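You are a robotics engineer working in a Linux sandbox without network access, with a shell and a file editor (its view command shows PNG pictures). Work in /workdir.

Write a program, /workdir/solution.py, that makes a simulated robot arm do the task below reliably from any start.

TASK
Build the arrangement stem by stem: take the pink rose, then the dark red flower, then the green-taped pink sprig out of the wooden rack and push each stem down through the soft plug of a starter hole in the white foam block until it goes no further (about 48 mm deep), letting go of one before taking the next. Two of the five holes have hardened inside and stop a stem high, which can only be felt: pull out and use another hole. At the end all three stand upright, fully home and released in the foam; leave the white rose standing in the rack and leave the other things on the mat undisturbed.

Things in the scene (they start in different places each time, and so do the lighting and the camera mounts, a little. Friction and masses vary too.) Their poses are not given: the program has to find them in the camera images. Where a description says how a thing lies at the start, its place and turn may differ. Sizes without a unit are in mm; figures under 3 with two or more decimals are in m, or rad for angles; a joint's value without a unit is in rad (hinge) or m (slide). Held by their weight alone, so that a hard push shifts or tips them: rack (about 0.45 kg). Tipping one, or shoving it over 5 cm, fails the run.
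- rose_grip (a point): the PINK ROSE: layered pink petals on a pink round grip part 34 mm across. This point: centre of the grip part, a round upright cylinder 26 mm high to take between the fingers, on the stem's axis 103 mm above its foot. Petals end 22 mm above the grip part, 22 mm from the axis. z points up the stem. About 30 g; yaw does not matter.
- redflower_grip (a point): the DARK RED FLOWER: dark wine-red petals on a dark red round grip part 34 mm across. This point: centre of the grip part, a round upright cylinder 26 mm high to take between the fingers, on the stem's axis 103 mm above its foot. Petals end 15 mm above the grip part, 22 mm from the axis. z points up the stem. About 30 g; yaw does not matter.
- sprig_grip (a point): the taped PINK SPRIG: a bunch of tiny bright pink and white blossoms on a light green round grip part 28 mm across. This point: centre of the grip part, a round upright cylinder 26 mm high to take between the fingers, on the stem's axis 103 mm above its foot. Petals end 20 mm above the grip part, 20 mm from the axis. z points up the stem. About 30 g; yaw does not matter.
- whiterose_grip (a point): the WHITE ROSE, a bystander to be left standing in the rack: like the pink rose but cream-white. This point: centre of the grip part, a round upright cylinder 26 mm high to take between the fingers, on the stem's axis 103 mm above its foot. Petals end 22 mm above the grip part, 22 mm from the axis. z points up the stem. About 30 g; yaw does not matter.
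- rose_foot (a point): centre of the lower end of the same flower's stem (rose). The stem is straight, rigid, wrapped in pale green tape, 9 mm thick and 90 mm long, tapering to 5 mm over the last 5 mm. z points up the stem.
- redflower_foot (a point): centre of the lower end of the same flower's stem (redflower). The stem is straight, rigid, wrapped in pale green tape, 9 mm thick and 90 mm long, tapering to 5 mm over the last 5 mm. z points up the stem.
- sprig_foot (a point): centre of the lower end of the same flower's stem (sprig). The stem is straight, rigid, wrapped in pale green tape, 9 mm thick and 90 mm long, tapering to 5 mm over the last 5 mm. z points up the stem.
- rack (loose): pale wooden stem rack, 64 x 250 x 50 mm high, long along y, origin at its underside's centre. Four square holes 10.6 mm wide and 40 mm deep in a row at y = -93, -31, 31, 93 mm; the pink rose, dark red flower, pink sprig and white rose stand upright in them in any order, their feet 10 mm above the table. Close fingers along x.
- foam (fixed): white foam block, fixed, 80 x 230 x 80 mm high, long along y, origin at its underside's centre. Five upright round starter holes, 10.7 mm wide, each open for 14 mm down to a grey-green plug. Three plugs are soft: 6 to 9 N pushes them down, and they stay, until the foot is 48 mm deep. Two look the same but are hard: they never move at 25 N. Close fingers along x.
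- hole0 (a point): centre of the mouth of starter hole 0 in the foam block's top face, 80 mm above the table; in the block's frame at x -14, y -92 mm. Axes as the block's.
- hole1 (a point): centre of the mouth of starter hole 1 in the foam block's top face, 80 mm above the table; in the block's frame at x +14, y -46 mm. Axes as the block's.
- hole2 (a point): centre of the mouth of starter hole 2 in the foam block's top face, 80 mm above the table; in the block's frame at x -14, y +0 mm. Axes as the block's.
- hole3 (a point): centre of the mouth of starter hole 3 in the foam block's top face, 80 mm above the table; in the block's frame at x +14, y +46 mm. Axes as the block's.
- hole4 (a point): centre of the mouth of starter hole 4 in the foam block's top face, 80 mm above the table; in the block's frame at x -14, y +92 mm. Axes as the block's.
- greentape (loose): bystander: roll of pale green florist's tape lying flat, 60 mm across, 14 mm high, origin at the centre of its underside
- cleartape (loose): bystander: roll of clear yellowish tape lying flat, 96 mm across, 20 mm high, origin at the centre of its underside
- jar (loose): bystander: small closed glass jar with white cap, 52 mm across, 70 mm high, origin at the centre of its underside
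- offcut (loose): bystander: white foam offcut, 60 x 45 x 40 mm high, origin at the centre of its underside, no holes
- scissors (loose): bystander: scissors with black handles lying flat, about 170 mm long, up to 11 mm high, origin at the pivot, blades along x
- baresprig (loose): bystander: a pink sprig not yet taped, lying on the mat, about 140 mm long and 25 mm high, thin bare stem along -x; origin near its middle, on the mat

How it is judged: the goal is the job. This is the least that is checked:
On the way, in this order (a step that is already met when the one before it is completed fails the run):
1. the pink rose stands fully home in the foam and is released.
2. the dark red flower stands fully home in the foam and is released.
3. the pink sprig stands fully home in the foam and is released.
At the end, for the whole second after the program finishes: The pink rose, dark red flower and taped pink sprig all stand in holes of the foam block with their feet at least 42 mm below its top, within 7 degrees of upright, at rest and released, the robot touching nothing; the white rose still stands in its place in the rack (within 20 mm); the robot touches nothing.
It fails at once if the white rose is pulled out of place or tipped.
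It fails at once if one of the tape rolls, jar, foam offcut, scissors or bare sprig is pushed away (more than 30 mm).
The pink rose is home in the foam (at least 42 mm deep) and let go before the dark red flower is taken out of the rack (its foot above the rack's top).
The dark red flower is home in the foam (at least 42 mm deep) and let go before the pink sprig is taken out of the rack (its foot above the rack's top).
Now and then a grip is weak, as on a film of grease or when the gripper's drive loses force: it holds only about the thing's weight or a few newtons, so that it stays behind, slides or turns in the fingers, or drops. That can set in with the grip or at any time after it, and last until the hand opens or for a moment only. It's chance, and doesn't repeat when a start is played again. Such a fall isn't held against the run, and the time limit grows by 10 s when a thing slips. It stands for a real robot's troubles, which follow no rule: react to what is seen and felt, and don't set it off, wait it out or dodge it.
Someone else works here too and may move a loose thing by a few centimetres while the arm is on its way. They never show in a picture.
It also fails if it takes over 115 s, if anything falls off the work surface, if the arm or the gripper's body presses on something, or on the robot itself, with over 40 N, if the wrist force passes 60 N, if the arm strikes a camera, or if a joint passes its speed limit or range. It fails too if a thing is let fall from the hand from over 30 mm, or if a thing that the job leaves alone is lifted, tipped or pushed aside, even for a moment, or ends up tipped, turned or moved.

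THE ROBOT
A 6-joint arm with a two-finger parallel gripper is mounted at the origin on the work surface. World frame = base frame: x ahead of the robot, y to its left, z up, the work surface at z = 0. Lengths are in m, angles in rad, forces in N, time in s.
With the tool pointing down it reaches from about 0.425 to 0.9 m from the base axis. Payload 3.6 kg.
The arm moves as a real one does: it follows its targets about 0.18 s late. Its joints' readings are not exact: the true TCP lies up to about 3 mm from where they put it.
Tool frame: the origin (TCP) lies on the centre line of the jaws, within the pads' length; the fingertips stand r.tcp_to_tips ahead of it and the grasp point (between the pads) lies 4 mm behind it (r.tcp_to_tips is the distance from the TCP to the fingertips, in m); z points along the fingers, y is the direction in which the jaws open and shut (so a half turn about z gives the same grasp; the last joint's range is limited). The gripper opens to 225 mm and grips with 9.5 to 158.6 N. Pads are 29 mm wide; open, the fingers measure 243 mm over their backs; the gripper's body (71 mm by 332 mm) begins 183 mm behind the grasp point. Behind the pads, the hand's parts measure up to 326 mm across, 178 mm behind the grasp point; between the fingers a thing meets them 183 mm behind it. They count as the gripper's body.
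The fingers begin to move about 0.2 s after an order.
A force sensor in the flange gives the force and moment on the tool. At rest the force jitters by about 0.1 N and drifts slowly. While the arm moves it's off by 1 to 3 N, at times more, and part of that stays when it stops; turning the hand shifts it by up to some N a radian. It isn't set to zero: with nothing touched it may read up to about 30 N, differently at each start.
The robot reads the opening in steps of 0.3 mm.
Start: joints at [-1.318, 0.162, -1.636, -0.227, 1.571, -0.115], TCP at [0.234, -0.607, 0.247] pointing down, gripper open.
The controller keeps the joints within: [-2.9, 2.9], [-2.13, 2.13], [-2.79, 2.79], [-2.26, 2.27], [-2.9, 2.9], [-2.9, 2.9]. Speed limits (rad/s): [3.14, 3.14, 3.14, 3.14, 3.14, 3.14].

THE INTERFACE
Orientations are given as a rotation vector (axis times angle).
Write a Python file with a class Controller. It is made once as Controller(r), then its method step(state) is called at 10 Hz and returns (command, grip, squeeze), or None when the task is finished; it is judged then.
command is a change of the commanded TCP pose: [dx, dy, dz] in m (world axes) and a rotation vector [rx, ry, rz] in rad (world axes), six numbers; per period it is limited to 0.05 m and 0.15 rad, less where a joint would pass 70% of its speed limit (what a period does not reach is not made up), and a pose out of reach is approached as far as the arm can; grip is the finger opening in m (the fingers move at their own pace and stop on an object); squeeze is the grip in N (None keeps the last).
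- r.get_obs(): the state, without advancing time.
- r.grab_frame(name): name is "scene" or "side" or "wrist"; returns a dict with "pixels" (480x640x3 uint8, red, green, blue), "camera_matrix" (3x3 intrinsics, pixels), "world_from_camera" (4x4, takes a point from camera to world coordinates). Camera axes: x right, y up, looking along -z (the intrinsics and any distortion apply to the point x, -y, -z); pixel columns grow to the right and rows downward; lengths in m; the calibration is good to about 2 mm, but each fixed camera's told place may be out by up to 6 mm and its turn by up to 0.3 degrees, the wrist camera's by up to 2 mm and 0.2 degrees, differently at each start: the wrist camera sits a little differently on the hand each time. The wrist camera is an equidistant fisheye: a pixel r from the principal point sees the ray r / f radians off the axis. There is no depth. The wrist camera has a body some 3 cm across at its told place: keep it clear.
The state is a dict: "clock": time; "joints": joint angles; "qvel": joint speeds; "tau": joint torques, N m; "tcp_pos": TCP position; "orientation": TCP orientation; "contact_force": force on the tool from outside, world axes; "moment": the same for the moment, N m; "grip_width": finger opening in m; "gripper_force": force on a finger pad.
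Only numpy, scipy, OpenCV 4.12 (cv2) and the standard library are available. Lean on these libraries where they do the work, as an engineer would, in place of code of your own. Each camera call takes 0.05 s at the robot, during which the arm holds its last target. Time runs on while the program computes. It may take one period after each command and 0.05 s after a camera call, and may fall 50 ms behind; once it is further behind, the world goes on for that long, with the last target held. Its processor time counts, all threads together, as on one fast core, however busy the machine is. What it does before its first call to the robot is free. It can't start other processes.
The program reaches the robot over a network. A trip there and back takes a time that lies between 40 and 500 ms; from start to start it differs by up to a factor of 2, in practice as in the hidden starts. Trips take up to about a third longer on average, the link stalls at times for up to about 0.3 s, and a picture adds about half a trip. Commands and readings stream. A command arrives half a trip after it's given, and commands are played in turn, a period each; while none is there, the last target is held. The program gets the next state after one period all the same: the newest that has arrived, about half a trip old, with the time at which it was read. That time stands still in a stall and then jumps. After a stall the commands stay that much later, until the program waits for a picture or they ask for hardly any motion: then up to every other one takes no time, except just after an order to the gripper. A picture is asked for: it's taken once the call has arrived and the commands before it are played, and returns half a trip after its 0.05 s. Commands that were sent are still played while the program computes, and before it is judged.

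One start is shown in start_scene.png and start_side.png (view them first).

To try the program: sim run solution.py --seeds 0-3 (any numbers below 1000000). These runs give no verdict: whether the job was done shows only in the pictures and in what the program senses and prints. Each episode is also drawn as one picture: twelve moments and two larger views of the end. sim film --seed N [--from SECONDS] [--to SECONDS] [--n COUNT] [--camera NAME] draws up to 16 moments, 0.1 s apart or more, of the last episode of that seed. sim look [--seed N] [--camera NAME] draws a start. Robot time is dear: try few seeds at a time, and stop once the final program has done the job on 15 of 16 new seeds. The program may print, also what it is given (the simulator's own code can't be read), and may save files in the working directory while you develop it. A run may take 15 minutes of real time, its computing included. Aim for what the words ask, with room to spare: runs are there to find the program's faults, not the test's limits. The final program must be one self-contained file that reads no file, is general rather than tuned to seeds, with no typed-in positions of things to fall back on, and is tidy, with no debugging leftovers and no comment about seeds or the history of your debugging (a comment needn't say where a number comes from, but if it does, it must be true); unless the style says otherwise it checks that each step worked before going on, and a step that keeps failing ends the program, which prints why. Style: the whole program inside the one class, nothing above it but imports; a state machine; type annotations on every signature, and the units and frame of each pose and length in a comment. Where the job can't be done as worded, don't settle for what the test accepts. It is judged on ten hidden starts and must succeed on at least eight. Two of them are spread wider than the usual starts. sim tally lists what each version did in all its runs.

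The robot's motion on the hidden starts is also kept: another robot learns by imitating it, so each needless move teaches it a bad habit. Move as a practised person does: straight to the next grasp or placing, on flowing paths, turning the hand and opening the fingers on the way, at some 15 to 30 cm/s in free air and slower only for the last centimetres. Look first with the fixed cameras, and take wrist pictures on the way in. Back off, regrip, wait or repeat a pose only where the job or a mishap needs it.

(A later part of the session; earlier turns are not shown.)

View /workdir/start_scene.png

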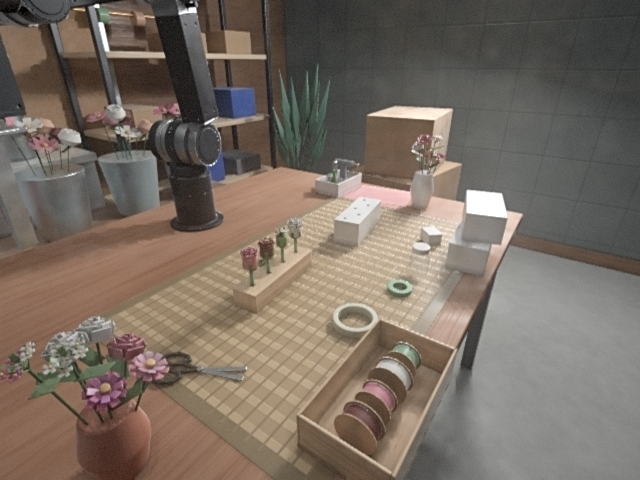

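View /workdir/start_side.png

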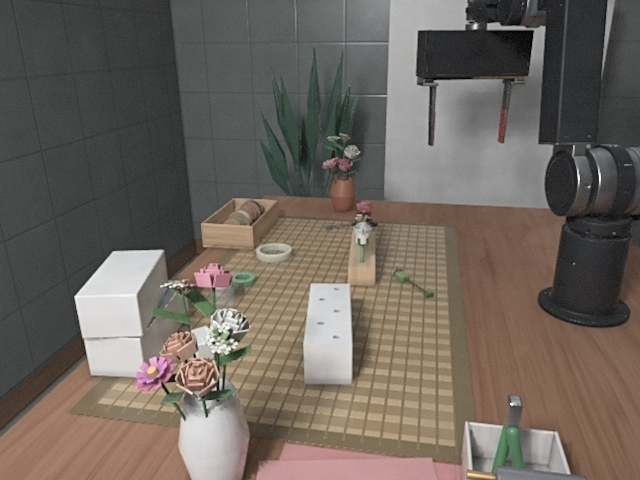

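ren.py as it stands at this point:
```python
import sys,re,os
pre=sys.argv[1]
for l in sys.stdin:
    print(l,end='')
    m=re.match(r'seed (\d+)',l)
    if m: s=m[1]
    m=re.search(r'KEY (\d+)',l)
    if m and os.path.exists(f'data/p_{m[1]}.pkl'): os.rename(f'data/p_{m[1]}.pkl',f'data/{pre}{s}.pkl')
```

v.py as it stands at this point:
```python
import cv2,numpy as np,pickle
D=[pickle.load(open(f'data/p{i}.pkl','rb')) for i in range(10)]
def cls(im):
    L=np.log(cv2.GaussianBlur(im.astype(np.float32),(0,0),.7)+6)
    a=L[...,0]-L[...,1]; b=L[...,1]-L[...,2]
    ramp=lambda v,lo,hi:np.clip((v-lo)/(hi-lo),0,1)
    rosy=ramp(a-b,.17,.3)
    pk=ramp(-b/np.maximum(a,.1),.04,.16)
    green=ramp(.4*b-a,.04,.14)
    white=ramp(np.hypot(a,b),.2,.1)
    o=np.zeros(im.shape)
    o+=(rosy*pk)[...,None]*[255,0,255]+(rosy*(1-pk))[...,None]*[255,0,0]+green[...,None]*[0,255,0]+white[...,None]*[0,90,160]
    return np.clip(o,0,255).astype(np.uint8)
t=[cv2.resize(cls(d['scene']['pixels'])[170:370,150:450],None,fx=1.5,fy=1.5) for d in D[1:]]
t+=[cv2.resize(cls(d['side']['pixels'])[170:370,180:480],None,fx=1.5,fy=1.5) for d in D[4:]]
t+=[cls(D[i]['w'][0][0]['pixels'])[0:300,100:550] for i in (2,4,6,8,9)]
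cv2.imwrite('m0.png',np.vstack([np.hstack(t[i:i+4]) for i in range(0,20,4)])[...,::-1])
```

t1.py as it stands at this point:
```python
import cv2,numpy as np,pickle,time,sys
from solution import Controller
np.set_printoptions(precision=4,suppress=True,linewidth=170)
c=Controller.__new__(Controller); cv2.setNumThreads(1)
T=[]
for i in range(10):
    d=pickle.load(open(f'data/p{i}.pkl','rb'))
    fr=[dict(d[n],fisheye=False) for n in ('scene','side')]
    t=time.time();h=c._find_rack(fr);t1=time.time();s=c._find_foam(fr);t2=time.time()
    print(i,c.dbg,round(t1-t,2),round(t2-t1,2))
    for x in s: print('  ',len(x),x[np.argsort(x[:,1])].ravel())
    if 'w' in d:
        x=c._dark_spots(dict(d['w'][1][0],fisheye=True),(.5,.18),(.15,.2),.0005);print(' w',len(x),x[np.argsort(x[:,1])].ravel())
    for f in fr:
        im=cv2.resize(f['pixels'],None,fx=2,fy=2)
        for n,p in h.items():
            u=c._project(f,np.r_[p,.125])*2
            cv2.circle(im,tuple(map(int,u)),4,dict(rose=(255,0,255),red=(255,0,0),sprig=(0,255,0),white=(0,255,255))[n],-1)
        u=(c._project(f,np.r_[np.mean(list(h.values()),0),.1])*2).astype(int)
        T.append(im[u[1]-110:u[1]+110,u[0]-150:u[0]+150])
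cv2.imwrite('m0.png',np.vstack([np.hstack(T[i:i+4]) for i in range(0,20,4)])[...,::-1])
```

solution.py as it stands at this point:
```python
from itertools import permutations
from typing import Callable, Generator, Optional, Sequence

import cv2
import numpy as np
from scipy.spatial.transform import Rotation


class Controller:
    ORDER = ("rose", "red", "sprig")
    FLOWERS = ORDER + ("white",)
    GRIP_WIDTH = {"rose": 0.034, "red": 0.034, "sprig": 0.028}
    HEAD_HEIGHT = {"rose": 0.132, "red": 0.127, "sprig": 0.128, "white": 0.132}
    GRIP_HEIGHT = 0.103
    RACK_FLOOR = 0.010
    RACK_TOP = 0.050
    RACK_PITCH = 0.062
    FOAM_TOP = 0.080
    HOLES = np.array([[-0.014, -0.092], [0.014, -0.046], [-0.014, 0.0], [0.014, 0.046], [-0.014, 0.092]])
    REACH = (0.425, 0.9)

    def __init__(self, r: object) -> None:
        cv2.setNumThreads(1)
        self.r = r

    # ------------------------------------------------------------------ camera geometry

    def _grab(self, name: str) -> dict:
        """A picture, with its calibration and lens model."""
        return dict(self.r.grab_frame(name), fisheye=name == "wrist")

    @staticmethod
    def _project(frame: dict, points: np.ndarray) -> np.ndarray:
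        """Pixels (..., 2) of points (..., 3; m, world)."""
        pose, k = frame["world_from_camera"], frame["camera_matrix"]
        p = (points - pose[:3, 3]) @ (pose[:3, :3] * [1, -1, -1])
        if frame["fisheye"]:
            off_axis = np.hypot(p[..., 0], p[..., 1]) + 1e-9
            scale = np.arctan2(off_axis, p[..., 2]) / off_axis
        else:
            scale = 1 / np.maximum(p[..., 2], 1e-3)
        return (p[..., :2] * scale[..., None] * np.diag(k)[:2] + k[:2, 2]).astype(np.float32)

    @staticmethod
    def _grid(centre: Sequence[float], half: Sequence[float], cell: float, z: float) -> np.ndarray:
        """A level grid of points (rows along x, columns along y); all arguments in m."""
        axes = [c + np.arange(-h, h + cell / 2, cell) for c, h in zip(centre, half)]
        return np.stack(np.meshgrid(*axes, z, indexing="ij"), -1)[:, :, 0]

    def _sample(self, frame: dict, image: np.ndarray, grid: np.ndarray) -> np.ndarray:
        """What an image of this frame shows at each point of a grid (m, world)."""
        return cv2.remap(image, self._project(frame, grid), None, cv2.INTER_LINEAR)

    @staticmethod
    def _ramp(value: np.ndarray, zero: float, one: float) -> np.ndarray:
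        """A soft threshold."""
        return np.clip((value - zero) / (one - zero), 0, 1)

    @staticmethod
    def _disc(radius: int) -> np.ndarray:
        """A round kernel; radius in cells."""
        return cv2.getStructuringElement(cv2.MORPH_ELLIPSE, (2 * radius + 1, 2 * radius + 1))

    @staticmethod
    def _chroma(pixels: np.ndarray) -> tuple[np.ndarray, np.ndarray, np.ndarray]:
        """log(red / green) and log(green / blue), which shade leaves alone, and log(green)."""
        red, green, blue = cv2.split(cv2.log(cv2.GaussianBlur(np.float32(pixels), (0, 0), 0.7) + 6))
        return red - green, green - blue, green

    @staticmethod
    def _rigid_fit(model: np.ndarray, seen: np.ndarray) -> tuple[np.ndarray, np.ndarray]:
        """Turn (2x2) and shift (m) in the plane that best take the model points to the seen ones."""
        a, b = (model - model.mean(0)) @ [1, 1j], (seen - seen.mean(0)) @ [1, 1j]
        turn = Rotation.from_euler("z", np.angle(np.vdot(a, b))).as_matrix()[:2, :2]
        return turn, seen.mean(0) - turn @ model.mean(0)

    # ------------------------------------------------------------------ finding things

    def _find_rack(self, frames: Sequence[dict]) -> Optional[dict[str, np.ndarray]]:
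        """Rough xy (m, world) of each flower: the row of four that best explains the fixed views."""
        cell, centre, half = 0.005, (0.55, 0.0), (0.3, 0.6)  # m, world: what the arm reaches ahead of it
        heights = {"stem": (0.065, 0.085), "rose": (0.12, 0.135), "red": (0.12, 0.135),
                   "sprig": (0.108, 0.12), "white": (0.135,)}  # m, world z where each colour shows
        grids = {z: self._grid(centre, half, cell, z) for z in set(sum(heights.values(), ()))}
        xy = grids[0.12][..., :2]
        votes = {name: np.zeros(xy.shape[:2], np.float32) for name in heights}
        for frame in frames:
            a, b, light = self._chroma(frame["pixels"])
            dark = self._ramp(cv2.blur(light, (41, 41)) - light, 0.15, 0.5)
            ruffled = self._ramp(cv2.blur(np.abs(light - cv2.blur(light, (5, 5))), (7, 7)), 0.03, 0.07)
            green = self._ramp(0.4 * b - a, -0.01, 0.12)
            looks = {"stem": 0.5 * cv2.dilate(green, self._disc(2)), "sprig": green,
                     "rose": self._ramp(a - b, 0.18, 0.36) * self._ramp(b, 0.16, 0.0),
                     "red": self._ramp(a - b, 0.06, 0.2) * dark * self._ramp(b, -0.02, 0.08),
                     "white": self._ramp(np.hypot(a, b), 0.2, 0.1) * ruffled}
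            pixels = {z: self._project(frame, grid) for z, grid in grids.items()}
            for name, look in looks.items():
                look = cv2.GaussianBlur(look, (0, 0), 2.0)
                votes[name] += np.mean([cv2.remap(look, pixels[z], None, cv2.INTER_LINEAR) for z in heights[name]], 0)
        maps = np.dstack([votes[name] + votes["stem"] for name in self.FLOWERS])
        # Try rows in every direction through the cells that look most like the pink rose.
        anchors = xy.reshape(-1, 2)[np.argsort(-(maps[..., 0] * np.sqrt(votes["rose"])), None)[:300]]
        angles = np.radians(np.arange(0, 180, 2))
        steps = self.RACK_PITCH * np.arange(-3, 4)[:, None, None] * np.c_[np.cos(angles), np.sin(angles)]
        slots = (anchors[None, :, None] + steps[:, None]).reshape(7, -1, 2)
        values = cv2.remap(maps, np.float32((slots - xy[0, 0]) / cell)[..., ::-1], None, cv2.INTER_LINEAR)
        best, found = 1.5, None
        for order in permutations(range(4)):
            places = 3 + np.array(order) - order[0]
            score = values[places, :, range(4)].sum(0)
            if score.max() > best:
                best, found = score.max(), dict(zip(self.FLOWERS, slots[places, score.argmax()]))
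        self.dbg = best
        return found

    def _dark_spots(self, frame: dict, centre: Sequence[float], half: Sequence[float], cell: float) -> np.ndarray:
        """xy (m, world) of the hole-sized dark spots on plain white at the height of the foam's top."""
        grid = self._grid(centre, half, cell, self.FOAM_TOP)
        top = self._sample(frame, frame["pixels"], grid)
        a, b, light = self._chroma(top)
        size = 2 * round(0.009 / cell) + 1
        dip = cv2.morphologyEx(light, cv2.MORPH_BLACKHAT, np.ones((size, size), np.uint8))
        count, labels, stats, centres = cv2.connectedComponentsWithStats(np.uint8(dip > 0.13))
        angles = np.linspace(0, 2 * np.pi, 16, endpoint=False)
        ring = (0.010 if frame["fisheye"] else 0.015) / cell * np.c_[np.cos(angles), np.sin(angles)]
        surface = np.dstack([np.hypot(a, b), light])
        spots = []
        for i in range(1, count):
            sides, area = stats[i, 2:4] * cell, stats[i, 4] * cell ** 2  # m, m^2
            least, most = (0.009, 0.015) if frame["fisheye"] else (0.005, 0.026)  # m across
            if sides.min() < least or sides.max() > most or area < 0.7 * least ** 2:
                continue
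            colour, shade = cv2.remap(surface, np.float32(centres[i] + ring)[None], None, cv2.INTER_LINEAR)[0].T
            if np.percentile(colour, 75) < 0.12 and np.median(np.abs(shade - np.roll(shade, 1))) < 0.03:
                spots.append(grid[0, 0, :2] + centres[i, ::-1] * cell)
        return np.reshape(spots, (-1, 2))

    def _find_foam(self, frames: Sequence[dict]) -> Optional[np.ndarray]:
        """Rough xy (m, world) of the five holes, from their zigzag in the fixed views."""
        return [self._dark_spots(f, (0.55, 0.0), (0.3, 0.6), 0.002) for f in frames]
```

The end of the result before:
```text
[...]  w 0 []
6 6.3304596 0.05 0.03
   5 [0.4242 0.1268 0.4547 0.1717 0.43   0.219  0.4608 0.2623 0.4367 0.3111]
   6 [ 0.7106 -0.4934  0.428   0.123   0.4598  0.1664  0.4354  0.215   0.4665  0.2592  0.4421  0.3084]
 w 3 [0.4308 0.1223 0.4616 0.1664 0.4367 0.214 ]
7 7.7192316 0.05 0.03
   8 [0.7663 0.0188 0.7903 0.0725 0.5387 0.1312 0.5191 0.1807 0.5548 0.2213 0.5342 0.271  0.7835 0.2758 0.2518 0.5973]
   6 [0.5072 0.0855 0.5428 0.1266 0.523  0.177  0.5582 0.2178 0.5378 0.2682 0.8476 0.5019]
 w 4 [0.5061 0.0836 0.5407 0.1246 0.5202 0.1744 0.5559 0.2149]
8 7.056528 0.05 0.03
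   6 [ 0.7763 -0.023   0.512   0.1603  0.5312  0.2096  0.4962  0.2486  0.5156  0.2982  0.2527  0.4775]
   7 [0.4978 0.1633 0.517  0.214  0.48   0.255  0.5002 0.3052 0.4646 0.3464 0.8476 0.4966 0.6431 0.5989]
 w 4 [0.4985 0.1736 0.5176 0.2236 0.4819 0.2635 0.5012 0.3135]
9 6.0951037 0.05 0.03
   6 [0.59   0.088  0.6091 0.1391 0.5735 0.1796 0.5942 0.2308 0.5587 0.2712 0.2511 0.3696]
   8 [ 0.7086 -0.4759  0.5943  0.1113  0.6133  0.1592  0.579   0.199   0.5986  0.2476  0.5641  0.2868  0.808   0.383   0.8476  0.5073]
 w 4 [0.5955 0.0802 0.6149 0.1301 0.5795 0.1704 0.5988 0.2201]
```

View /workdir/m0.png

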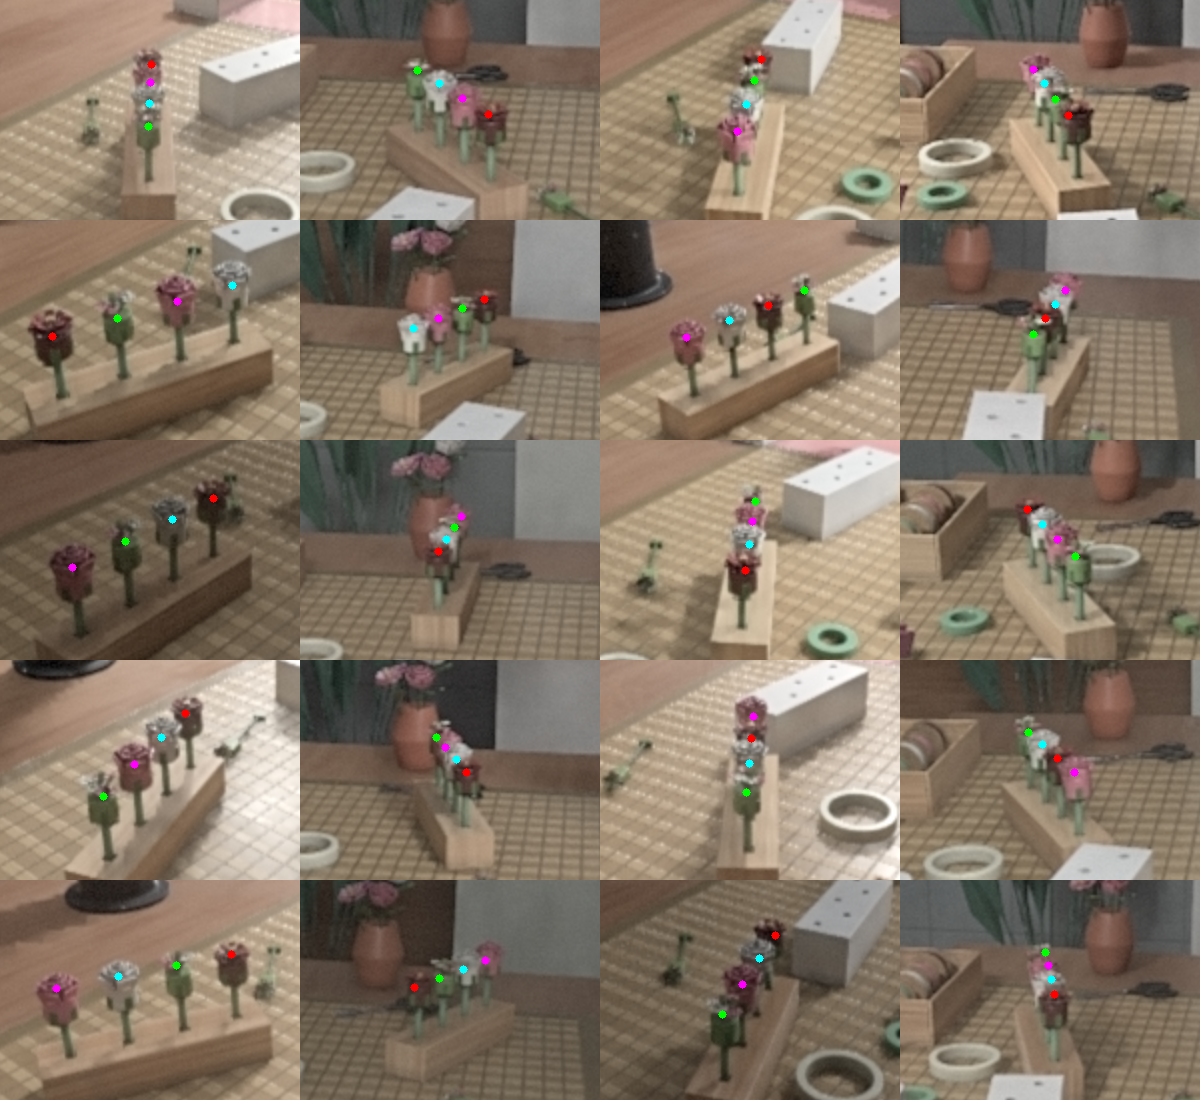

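```bash
cd /workdir; python3 - <<'E'
s=open('solution.py').read()
s=s[:s.index("    def _find_foam")]
s+='''    def _find_holes(self, frames: Sequence[dict], near: Optional[np.ndarray]) -> Optional[np.ndarray]:
        """xy (m, world) of the five holes, from their zigzag; near is an earlier estimate of them, if any."""
        area = ((0.55, 0.0), (0.3, 0.6), 0.002) if near is None else (near.mean(0), np.ptp(near, axis=0) / 2 + 0.06, 0.0006)
        spots = [self._dark_spots(frame, *area) @ [1, 1j] for frame in frames]  # x + iy
        white = [self._ramp(np.hypot(*self._chroma(frame["pixels"])[:2]), 0.16, 0.08) for frame in frames]
        model = self.HOLES @ [1, 1j]
        fits = []  # (frame's index, number of holes seen, the five holes)
        for view, seen in enumerate(spots):
            for i, j in combinations(range(5), 2):
                span = seen[None, :] - seen[:, None]
                for p, q in np.argwhere(np.abs(np.abs(span) - abs(model[j] - model[i])) < 0.005):
                    guess = seen[p] + (model - model[i]) * span[p, q] / (model[j] - model[i])
                    miss = np.abs(guess[:, None] - seen)
                    hit = miss.min(1) < 0.004
                    match = seen[miss.argmin(1)[hit]]
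                    turn, shift = self._rigid_fit(self.HOLES[hit], np.c_[match.real, match.imag])
                    holes = self.HOLES @ turn.T + shift
                    if not any(v == view and np.abs(h - holes).max() < 1e-6 for v, _, h in fits):
                        fits.append((view, hit.sum(), holes))
        best, found = (5.0 if near is None else 2.0), None
        for view, count, holes in fits:
            agreeing = [(count, holes)] + [(c, h) for v, c, h in fits if v != view and np.abs(h - holes).max() < 0.04][:1]
            counts = [c for c, _ in agreeing]
            holes = np.average([h for _, h in agreeing], 0, counts)
            mouths = np.c_[holes, np.full(5, self.FOAM_TOP)][None]
            score = sum(counts) + 0.5 * np.min([self._sample(f, w, mouths) for f, w in zip(frames, white)], 0).sum()
            if near is not None:
                score -= np.linalg.norm(holes.mean(0) - near.mean(0)) / 0.05
            if score > best:
                best, found = score, holes
        return found

    def _find_heads(self, frame: dict, around: np.ndarray, foot_z: float) -> dict[str, np.ndarray]:
        """xy (m, world) of the upright flowers in a wrist picture near a place, their feet at foot_z (m, world)."""
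        cell, level = 0.001, foot_z + self.HEAD_HEIGHT["rose"]  # m
        grid = self._grid(around, (0.16, 0.21), cell, level)
        a, b, light = self._chroma(self._sample(frame, frame["pixels"], grid))
        clear = self._sample(frame, self._clear_of_hand(frame), grid)
        rosy = self._ramp(a - b, 0.15, 0.35) * clear
        pink = rosy * self._ramp(-b / np.maximum(a, 0.1), 0.02, 0.1)
        green = self._ramp(0.4 * b - a, 0.02, 0.12) * clear
        white = self._ramp(np.hypot(a, b), 0.24, 0.12) * clear
        bloom = np.maximum.reduce([rosy, green, white, self._ramp(b, 0.18, 0.1) * clear, self._ramp(a, 0.1, 0.03) * clear])
        ruffled = self._ramp(np.abs(light - cv2.blur(light, (7, 7))), 0.0, 0.1)
        disc = np.float32(self._disc(19)) / self._disc(19).sum()
        p, r, g, w, full, rough = (cv2.filter2D(m, -1, disc) for m in (pink, rosy - pink, green, white, bloom, ruffled))
        scores = {"rose": p - 0.5 * r, "red": r - 0.5 * p, "white": (w - 2 * (p + r + g)) * self._ramp(rough, 0.35, 0.6),
                  "sprig": full * self._ramp(np.minimum(p + r, np.minimum(g, w)), 0.02, 0.1)}
        eye = frame["world_from_camera"][:3, 3]
        heads = {}
        self.dbg = {}
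        for name, score in scores.items():
            self.dbg[name] = round(float(score.max()), 2)
            if score.max() < 0.55:
                continue
            row, col = np.unravel_index(score.argmax(), score.shape)
            window = np.s_[max(row - 35, 0):row + 35, max(col - 35, 0):col + 35]
            points, mask, centre = grid[window], (rosy if name in ("rose", "red") else bloom)[window], grid[row, col]
            for _ in range(3):
                inside = np.linalg.norm(points - centre, axis=-1) < 0.026
                centre = np.average(points[inside], 0, mask[inside])
            heads[name] = (eye + (centre - eye) * (eye[2] - foot_z - self.HEAD_HEIGHT[name]) / (eye[2] - level))[:2]
        return heads

    def _clear_of_hand(self, frame: dict) -> np.ndarray:
        """A wrist image that is 1 where neither a finger nor the gripper's body is in the way."""
        in_tool = dict(frame, world_from_camera=self.tool_from_camera)
        mask = np.ones(frame["pixels"].shape[:2], np.float32)
        inner = self.obs["grip_width"] / 2 - 0.004  # m, tool y
        for side in (-1, 1):
            corners = np.array(list(product((-0.02, 0.02), (side * inner, side * (inner + 0.024)), (0.012, -0.08, -0.17))))
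            cv2.fillConvexPoly(mask, cv2.convexHull(np.int32(self._project(in_tool, corners))), 0)
        mask[int(self._project(in_tool, np.array([0.036, 0.0, -0.18]))[1]):] = 0
        return mask
'''
s=s.replace("import permutations","import combinations, permutations, product")
open('solution.py','w').write(s)
E
cat > t1.py <<'E'
import cv2,numpy as np,pickle,time,sys
from scipy.spatial.transform import Rotation as R
from solution import Controller
np.set_printoptions(precision=4,suppress=True,linewidth=170)
c=Controller.__new__(Controller); cv2.setNumThreads(1)
d=pickle.load(open(f'data/p0.pkl','rb'))
T=np.eye(4);T[:3,:3]=R.from_rotvec(d['st']['orientation']).as_matrix();T[:3,3]=d['st']['tcp_pos']
c.tool_from_camera=np.linalg.inv(T)@d['wrist']['world_from_camera']
T=[]
for i in range(10):
    d=pickle.load(open(f'data/p{i}.pkl','rb'))
    fr=[dict(d[n],fisheye=False) for n in ('scene','side')]
    h=c._find_rack(fr);t1=time.time();s=c._find_holes(fr,None);t2=time.time()
    print(i,round(t2-t1,2),s[[0,4]].ravel())
    if 'w' in d:
        t=time.time();x=c._find_holes([dict(d['w'][1][0],fisheye=True)],s);print('  w',round(time.time()-t,2),None if x is None else (x-s)[[0,4]].ravel())
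        f=dict(d['w'][0][0],fisheye=True);c.obs=d['w'][0][1]
        t=time.time();H=c._find_heads(f,np.mean(list(h.values()),0),.01);print('  h',round(time.time()-t,2),c.dbg,{n:H[n]-h[n] for n in H})
        P=np.array(sorted(H.values(),key=lambda p:p[1]));print('   ',np.linalg.norm(np.diff(P,axis=0),axis=-1))
        im=(f['pixels']*(.5+.5*c._clear_of_hand(f))[...,None]).astype(np.uint8)
        for n,p in H.items():
            u=c._project(f,np.r_[p,.01+c.HEAD_HEIGHT[n]])
            cv2.circle(im,tuple(map(round,u)),24,dict(rose=(255,0,255),red=(255,0,0),sprig=(0,255,0),white=(0,255,255))[n],1)
        T.append(im[:420,100:520])
cv2.imwrite('m0.png',np.vstack([np.hstack(T[i:i+4]) for i in range(0,8,4)])[...,::-1])
E
python3 t1.py
cp solution.py percep.py
python3 - <<'E'
s=open('/workdir/solution.py').read()
s+='''
    def step(self, st):
        self.obs=st
        if not hasattr(self,'g'): self.g=self.run(); self.log=[]; self.w=[]; self.tag=''
        c=next(self.g,None)
        self.log.append((self.tag,self.p.copy(),st))
        if c is None:
            import pickle
            k=int(self.w[0][1]['pixels'].sum()); print('KEY',k)
            pickle.dump(dict(log=self.log,w=self.w,X=self.tool_from_camera),open('data/p_%d.pkl'%k,'wb'))
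        return c
    def mv(self,t,n,yaw=None,lin=False):
        dp=np.array(t)-self.p; dr=np.zeros(3)
        if yaw is not None:
            qt=Rotation.from_euler('xz',[np.pi,yaw]); dr=(qt*self.q.inv()).as_rotvec(); self.q=qt
        for k in (np.ones(n)/n if lin else np.diff((1-np.cos(np.linspace(0,np.pi,n+1)))/2)):
            self.p=self.p+k*dp
            yield np.r_[dp*k,dr*k],self.op,20.
    def pic(self,tag):
        f=self._grab('wrist'); self.w.append((tag,f)); return f
    def run(self):
        st=self.obs
        self.p=st['tcp_pos'].copy(); self.q=Rotation.from_rotvec(st['orientation']); self.op=.07
        T=np.eye(4);T[:3,:3]=self.q.as_matrix();T[:3,3]=self.p
        self.tool_from_camera=np.linalg.inv(T)@self.pic('start')['world_from_camera']
        fr=[self._grab(n) for n in ('scene','side')]
        h=self._find_rack(fr); holes=self._find_holes(fr,None)
        P=sorted(h.values(),key=lambda p:p[1]); d=P[0]-P[3]; yaw=np.arctan2(d[1],d[0])
        for k,n in enumerate(self.ORDER):
            self.tag='go'
            yield from self.mv(np.r_[h[n],.19],25,yaw)
            H=self._find_heads(self.pic('head'),h[n],.01); h.update(H); print(self.dbg,H)
            yield from self.mv(np.r_[h[n],.16],5)
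            yield from self.mv(np.r_[h[n],.109],8)
            self.op=0.015; self.tag='close'
            yield from self.mv(self.p,10)
            self.pic('grasp'); self.tag='lift'
            yield from self.mv(np.r_[h[n],.27],12)
            d=holes[0]-holes[4]; fy=np.arctan2(d[1],d[0]); self.tag='go'
            yield from self.mv(np.r_[holes[4-k],.27],16,fy)
            yield from self.mv(np.r_[holes[4-k],.22],6)
            holes=self._find_holes([self.pic('hi')],holes); print(holes[4-k])
            yield from self.mv(np.r_[holes[4-k]+[.014*(-1)**k,0],.20],6)
            holes=self._find_holes([self.pic('aside')],holes); print(holes[4-k])
            yield from self.mv(np.r_[holes[4-k],.184],6)
            yield from self.mv(self.p,4)
            self.pic('over'); self.tag='push'; f0=self.obs['contact_force'][2]
            for c in self.mv(np.r_[holes[4-k],.12],43,lin=True):
                yield c
                if self.obs['contact_force'][2]-f0>22: break
            yield from self.mv(self.p,8)
            self.pic('end'); self.op=.07; self.tag='open'
            yield from self.mv(self.p,7)
            self.tag='go'
            yield from self.mv(np.r_[holes[4-k],.26],8)
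            self.pic('left')
'''
open('/workdir/exp.py','w').write(s)
E
sim run exp.py --seeds 2 >o.txt; python3 ren.py e <o.txt
```

View /workdir/m0.png

```text
0 0.05 [0.5111 0.1481 0.5628 0.3247]
1 0.05 [0.5084 0.1686 0.4598 0.3461]
2 0.05 [ 0.451  -0.039   0.4952  0.1396]
  w 0.02 [ 0.0036 -0.0061  0.0026 -0.0059]
  h 0.05 {'rose': 0.78, 'red': 0.84, 'white': 0.97, 'sprig': 0.76} {'rose': array([-0.004 ,  0.0032]), 'red': array([-0.0039,  0.0058]), 'white': array([-0.0046,  0.0017]), 'sprig': array([-0.004,  0.004])}
    [0.0603 0.0613 0.0603]
3 0.06 [0.4711 0.0554 0.4619 0.2391]
  w 0.02 [-0.0019  0.0033 -0.0034  0.0033]
  h 0.04 {'rose': 0.78, 'red': 0.02, 'white': 0.55, 'sprig': 0.0} {'rose': array([ 0.0015, -0.0011])}
    []
4 0.06 [0.5145 0.0947 0.5604 0.2729]
  w 0.02 [ 0.0044 -0.0113  0.0025 -0.0108]
  h 0.05 {'rose': 0.79, 'red': 0.74, 'white': 0.97, 'sprig': 0.74} {'rose': array([ 0.0091, -0.0006]), 'red': array([ 0.0009, -0.0063]), 'white': array([ 0.0038, -0.0046]), 'sprig': array([ 0.0066, -0.0041])}
    [0.0585 0.0615 0.0602]
5 0.05 [0.5471 0.2082 0.5709 0.3906]
  w 0.01 None
  h 0.04 {'rose': 0.0, 'red': 0.81, 'white': 0.3, 'sprig': 0.59} {'red': array([-0.0105, -0.0001]), 'sprig': array([ 0.0949, -0.1312])}
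    [0.0324]
6 0.06 [0.426  0.1253 0.4393 0.3088]
  w 0.02 [ 0.0047 -0.0031  0.0034 -0.003 ]
  h 0.05 {'rose': 0.81, 'red': 0.78, 'white': 0.99, 'sprig': 0.79} {'rose': array([0.0011, 0.0017]), 'red': array([ 0.0037, -0.0003]), 'white': array([0.002 , 0.0011]), 'sprig': array([ 0., -0.])}
    [0.0632 0.0611 0.0602]
7 0.06 [0.5058 0.0879 0.5364 0.2693]
  w 0.02 [ 0.     -0.0043 -0.001  -0.0042]
  h 0.04 {'rose': 0.03, 'red': 0.1, 'white': 0.94, 'sprig': 0.77} {'white': array([-0.0082,  0.0018]), 'sprig': array([-0.0083,  0.0041])}
    [0.0599]
8 0.05 [0.5038 0.1618 0.4713 0.3429]
  w 0.02 [-0.0054  0.0113 -0.006   0.0112]
  h 0.05 {'rose': 0.85, 'red': 0.82, 'white': 0.98, 'sprig': 0.77} {'rose': array([0.0042, 0.0007]), 'red': array([-0.0031, -0.0014]), 'white': array([ 0.0015, -0.0007]), 'sprig': array([-0.0014, -0.0005])}
    [0.0596 0.0608 0.0604]
9 0.06 [0.5919 0.0987 0.561  0.2801]
  w 0.02 [ 0.0036 -0.0189  0.0022 -0.0191]
  h 0.05 {'rose': 0.49, 'red': 0.21, 'white': 0.3, 'sprig': 0.74} {'sprig': array([ 0.0034, -0.0056])}
    []
seed 2: ran (53.19 s, 0.07 s of it while the program computed)
  peaks (forces smoothed over 0.04 s; joint_speed as a share of its limit): {'wrist_N': 38.5, 'joint_speed': 0.31}
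  printed:
    {'rose': 0.8, 'red': 0.81, 'white': 0.85, 'sprig': 0.77} {'rose': array([ 0.56025499, -0.26943517]), 'red': array([ 0.51045138, -0.37954705]), 'white': array([ 0.58331531, -0.21793889]), 'sprig': array([ 0.53562796, -0.32314962])}
    [0.49759695 0.13331252]
    [0.49765671 0.13303757]
    {'rose': 0.99, 'red': 0.83, 'white': 0.46, 'sprig': 0.78} {'rose': array([ 0.6308272 , -0.57133254]), 'red': array([ 0.50624241, -0.38042029]), 'sprig': array([ 0.53077589, -0.32303018])}
    [0.51371907 0.0816937 ]
    [0.51353474 0.08216756]
    {'rose': 0.05, 'red': 0.07, 'white': 0.46, 'sprig': 0.77} {'sprig': array([ 0.5299993 , -0.31991258])}
    [0.47498059 0.0439968 ]
    [0.47532266 0.04407416]
    KEY 83220270
seed 2 drawn, picture: /workdir/pics/film_11_2.png
1 run
```

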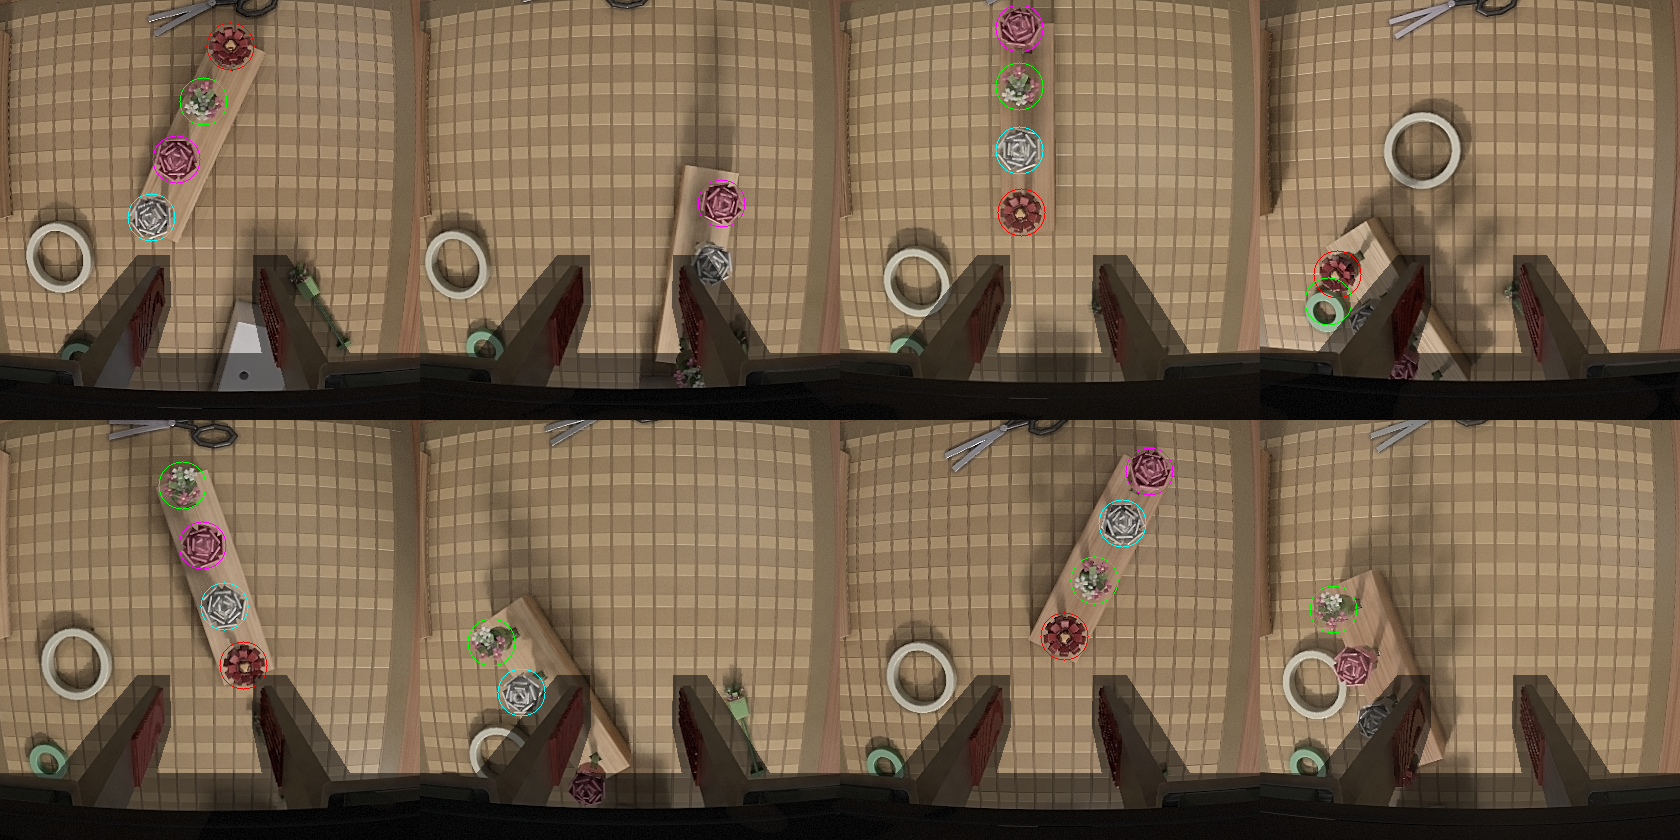

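```bash
cd /workdir; cat > v.py <<'E'
import cv2,numpy as np,pickle
np.set_printoptions(precision=1,suppress=True,linewidth=170)
d=pickle.load(open('data/e2.pkl','rb'))
f0=d['log'][0][2]['contact_force']
for i,(t,p,s) in enumerate(d['log']):
    if (t in('push','open') and (i<190 or i%2)) or (t in ('close','lift') and i<100): print(t,round(s['clock'],2),round(p[2]*1e3,1),round(s['tcp_pos'][2]*1e3,1),(s['tcp_pos']-p)[:2]*1e3,s['contact_force']-f0,round(s['grip_width']*1e3,1),round(s['gripper_force'],1))
T=[]
for t,f in d['w'][1:]:
    im=cv2.resize(f['pixels'][200:350,265:355],None,fx=3,fy=3,interpolation=cv2.INTER_CUBIC);cv2.putText(im,t,(5,20),0,.7,(0,0,255));T.append(im)
cv2.imwrite('m0.png',np.vstack([np.hstack(T[i:i+7]) for i in (0,7,14)])[...,::-1])
E
python3 v.py
```

View /workdir/m0.png

```text
close 4.99 109.0 129.2 [ 0.2 -0.1] [-1.7 -1.5 -1.1] 70.1 0.0
close 5.09 109.0 120.8 [ 0.  -0.2] [-0.7 -1.6 -1.2] 70.1 0.0
close 5.19 109.0 114.6 [-0.1 -0.2] [-0.8 -1.2 -1. ] 70.1 0.0
close 5.29 109.0 111.2 [-0.1 -0.2] [-1.3 -0.7 -0.4] 70.1 0.0
close 5.39 109.0 110.1 [ 0.1 -0.3] [-1.6 -0.6  0.9] 69.0 0.0
close 5.49 109.0 109.9 [ 0.2 -0.3] [-1.4 -0.6  1.3] 58.4 0.0
close 5.59 109.0 109.7 [ 0.2 -0.3] [-1.6 -0.6  1.3] 45.4 0.0
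close 5.69 109.0 109.7 [ 0.  -0.5] [-1.  -1.   1.1] 33.5 20.6
close 5.79 109.0 109.6 [-0.  -0.5] [-1.1 -1.1  1.1] 33.5 20.0
close 5.89 109.0 109.6 [ 0.  -0.5] [-1.1 -1.1  1.7] 33.5 20.0
lift 5.99 111.7 109.6 [ 0.  -0.5] [-1.  -1.2  1.9] 33.5 20.0
lift 6.4 119.8 109.6 [ 0.  -0.5] [-1.1 -1.3  2.4] 33.5 20.0
lift 6.5 132.6 109.6 [ 0.  -0.6] [-1.  -1.3  2.2] 33.5 20.0
lift 6.6 149.2 109.6 [-0.  -0.5] [-1.1 -1.3  2.4] 33.5 20.0
lift 6.7 168.7 109.5 [-0.3 -0.3] [ 3.1 -2.8  9.1] 33.5 20.0
lift 6.8 189.5 111.2 [-3.2  1.5] [ 0.4 -0.6 -4.5] 33.5 20.0
lift 6.9 210.3 121.9 [-3.   1.4] [-1.3 -1.4 -0.7] 33.5 20.0
lift 7.0 229.8 136.8 [-2.4  1. ] [ 0.2 -1.4 -1.3] 33.5 20.0
lift 7.1 246.4 154.3 [-2.   0.8] [-0.8 -0.7 -0.3] 33.5 20.0
lift 7.2 259.2 173.8 [-1.7  0.6] [-0.5 -1.5 -0.6] 33.5 20.0
lift 7.3 267.3 194.1 [-1.4  0.4] [-0.3 -1.3  0.8] 33.5 20.0
lift 7.4 270.0 213.7 [-1.1  0.2] [-1.4 -1.1 -0.2] 33.5 20.0
push 11.92 182.5 184.4 [ 0.6 -1.3] [-0.6 -0.8  0.4] 33.5 20.0
push 12.32 181.0 184.6 [ 0.1 -0.3] [-0.4 -1.1  0.1] 33.5 20.0
push 12.43 179.5 184.5 [ 0.1 -0.2] [-0.2 -0.9 -0.1] 33.5 20.0
push 12.53 178.0 184.4 [ 0.  -0.1] [-0.2 -1.5  0.1] 33.5 20.0
push 12.62 176.6 184.1 [ 0.2 -0.1] [-0.6 -1.4  0.3] 33.5 20.0
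push 12.72 175.1 183.5 [ 0.3 -0.1] [-0.2 -1.4  0.5] 33.5 20.0
push 12.82 173.6 182.9 [ 0.5 -0. ] [-0.7 -0.9  0.5] 33.5 20.0
push 12.93 172.1 181.7 [ 0.6 -0. ] [-1.1 -1.2  0.6] 33.5 20.0
push 13.03 170.6 179.4 [ 0.4 -0.1] [-1.  -0.9  1. ] 33.5 20.0
push 13.12 169.1 177.2 [ 0.2 -0.1] [-0.7 -1.4  1.1] 33.5 20.0
push 13.22 167.6 175.2 [ 0.1 -0.1] [-1.1 -2.   1. ] 33.5 20.0
push 13.32 166.1 173.6 [ 0.2 -0.1] [-0.5 -2.1  1. ] 33.5 20.0
push 13.43 164.7 171.8 [-0.  -0.2] [-1.2 -2.7  0.8] 33.5 20.0
push 13.53 163.2 170.2 [-0.  -0.1] [-1.1 -2.4  1. ] 33.5 20.0
push 13.62 161.7 168.9 [ 0.  -0.1] [-1.  -3.   1.3] 33.5 20.0
push 13.72 160.2 167.4 [ 0.  -0.2] [-1.1 -3.   0.9] 33.5 20.0
push 13.82 158.7 165.8 [ 0.  -0.1] [-2.  -3.4  3.6] 33.5 20.0
push 13.93 157.2 165.4 [1. 0.] [-4.2 -1.9 15.2] 33.5 20.1
push 14.03 157.2 165.0 [2.  0.2] [-6.3  0.1 22.7] 33.5 20.2
push 14.12 157.2 164.5 [3.  0.3] [-5.4  0.  28.1] 33.8 20.3
push 14.22 157.2 164.1 [4.  0.4] [-4.2 -0.3 31.4] 33.8 20.2
push 14.32 157.2 163.7 [4.8 0.5] [-3.8  0.6 35.9] 34.1 20.3
push 14.43 157.2 163.6 [5.2 0.6] [-5.2  0.8 39.2] 34.1 20.6
push 14.53 157.2 163.4 [5.3 0.5] [-2.8  0.1 35.8] 34.1 20.1
push 14.62 157.2 163.4 [5.4 0.5] [-3.   0.1 36.5] 34.1 20.1
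push 14.72 157.2 163.4 [5.4 0.6] [-2.9  0.1 36.6] 34.1 20.2
open 14.82 157.2 163.4 [5.4 0.6] [-2.9  0.1 36.4] 34.1 20.2
open 15.24 157.2 163.4 [5.4 0.5] [-2.9  0.2 36.5] 34.1 20.2
open 15.34 157.2 163.4 [5.4 0.6] [-2.9  0.2 36.4] 34.1 20.2
open 15.44 157.2 163.4 [5.4 0.6] [-2.8  0.3 36.6] 34.1 20.2
open 15.55 157.2 161.8 [4.1 0.4] [-1.2  0.1 -0.6] 36.3 0.0
open 15.64 157.2 159.3 [2.2 0.1] [-0.8 -0.9 -0.4] 46.5 0.0
open 15.74 157.2 158.8 [1.9 0.1] [-0.4 -0.6  0. ] 59.8 0.0
push 28.13 182.5 185.0 [-0.2 -0.2] [-0.9 -1.1 -0.1] 33.5 20.0
push 28.64 179.5 184.6 [ 0.1 -0.2] [-0.7 -1.   0.3] 33.5 20.0
push 28.84 176.6 183.3 [ 0.1 -0.2] [-0.5 -0.9  0.8] 33.5 20.0
push 29.04 173.6 180.5 [ 0.  -0.2] [-0.7 -1.3  0.4] 33.5 20.0
push 29.23 170.6 177.7 [ 0.  -0.2] [-0.9 -1.8  1.4] 33.5 20.0
push 29.43 167.6 174.9 [ 0.1 -0.2] [-1.1 -2.   1.5] 33.5 20.0
push 29.64 164.7 171.7 [-0.  -0.2] [-1.  -2.8  1. ] 33.5 20.0
push 29.84 161.7 168.7 [ 0.  -0.2] [-1.7 -2.8  0.6] 33.5 20.0
push 30.04 158.7 165.8 [ 0.1 -0.2] [-2.4 -3.1  4.2] 33.5 20.0
push 30.24 157.2 165.0 [ 2.1 -0.2] [-5.2 -1.2 22.5] 33.5 20.2
push 30.44 157.2 164.2 [ 4.1 -0.1] [-4.  -0.9 32.6] 33.8 20.2
push 30.64 157.2 163.5 [ 5.3 -0.1] [-2.9  0.3 36. ] 34.1 20.1
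push 30.84 157.2 163.5 [ 5.5 -0.1] [-3.5  0.2 37.4] 34.1 20.2
open 31.04 157.2 163.5 [ 5.5 -0.1] [-3.9  0.2 37.5] 34.1 20.3
open 31.55 157.2 163.5 [ 5.5 -0.1] [-3.7  0.3 37.4] 34.1 20.3
open 31.74 157.2 162.8 [ 4.9 -0.1] [ 0.9 -2.6  2.8] 35.2 0.0
open 31.95 157.2 158.8 [ 1.9 -0.2] [-0.7 -0.7 -0.3] 59.8 0.0
push 44.68 181.0 184.5 [0.  0.4] [-0.4 -0.9  0.1] 27.4 20.0
push 44.88 178.0 184.4 [ 0.  -0.1] [-0.8 -1.1  0.4] 27.4 20.0
push 45.08 175.1 183.4 [ 0.3 -0.3] [-0.8 -0.8  0.2] 27.4 20.0
push 45.28 172.1 181.3 [ 0.6 -0.3] [-1.1 -0.6  0.6] 27.4 20.0
push 45.48 169.1 177.1 [ 0.2 -0.3] [-1.3 -0.8 -0.3] 27.4 20.0
push 45.68 166.1 173.4 [ 0.1 -0.3] [-0.7 -1.5  0.4] 27.4 20.0
push 45.88 163.2 170.3 [ 0.1 -0.3] [-1.2 -1.1  0.3] 27.4 20.0
push 46.08 160.2 167.3 [ 0.1 -0.3] [-0.8 -1.1  0.4] 27.4 20.0
push 46.28 157.2 164.5 [ 0.3 -0.3] [-1.  -1.1  2.1] 27.4 20.0
push 46.48 154.2 161.5 [ 0.2 -0.3] [-0.7 -1.1  2.4] 27.4 20.0
push 46.68 151.3 158.8 [ 0.5 -0.3] [-2.2 -0.5  7.2] 27.4 20.0
push 46.88 148.3 155.8 [ 0.5 -0.3] [-2.1 -0.9  7.1] 27.4 20.0
push 47.08 145.3 152.9 [ 0.5 -0.3] [-1.9 -0.8  7. ] 27.4 20.0
push 47.28 142.3 149.9 [ 0.5 -0.3] [-2.1 -0.7  6.7] 27.4 20.0
push 47.48 139.3 146.9 [ 0.5 -0.3] [-2.3 -1.   7.4] 27.4 20.0
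push 47.68 136.4 143.9 [ 0.5 -0.3] [-2.2 -0.5  7.2] 27.4 20.0
push 47.88 133.4 140.9 [ 0.5 -0.3] [-2.3 -0.3  7.4] 27.4 20.0
push 48.08 130.4 138.1 [ 0.5 -0.3] [-1.7 -0.9  6.8] 27.4 20.0
push 48.27 127.4 135.1 [ 0.5 -0.3] [-2.3 -0.7  7.2] 27.4 20.0
push 48.48 124.5 132.0 [ 0.5 -0.3] [-2.1 -0.6  7.1] 27.4 20.0
push 48.68 121.5 129.0 [ 0.5 -0.3] [-2.4 -0.   6.6] 27.4 20.0
push 48.88 120.0 126.0 [ 0.4 -0.3] [-2.3 -0.4  6.6] 27.4 20.0
push 49.08 120.0 124.6 [ 2.1 -0.4] [-9.6  1.6 29.3] 27.7 20.0
push 49.28 120.0 124.1 [ 3.3 -0.5] [-12.2   2.   37.4] 27.7 19.9
push 49.48 120.0 123.9 [ 3.4 -0.5] [-9.9  1.3 34.1] 27.7 19.9
open 49.68 120.0 123.9 [ 3.4 -0.5] [-9.8  1.2 34.5] 27.7 19.9
open 50.2 120.0 123.9 [ 3.4 -0.5] [-9.9  1.2 34.4] 27.7 19.9
open 50.4 120.0 123.2 [ 2.8 -0.5] [-0.5 -1.2  0.3] 29.4 0.0
open 50.6 120.0 120.9 [ 0.9 -0.4] [-0.3 -0.7 -0.2] 53.5 0.0
```

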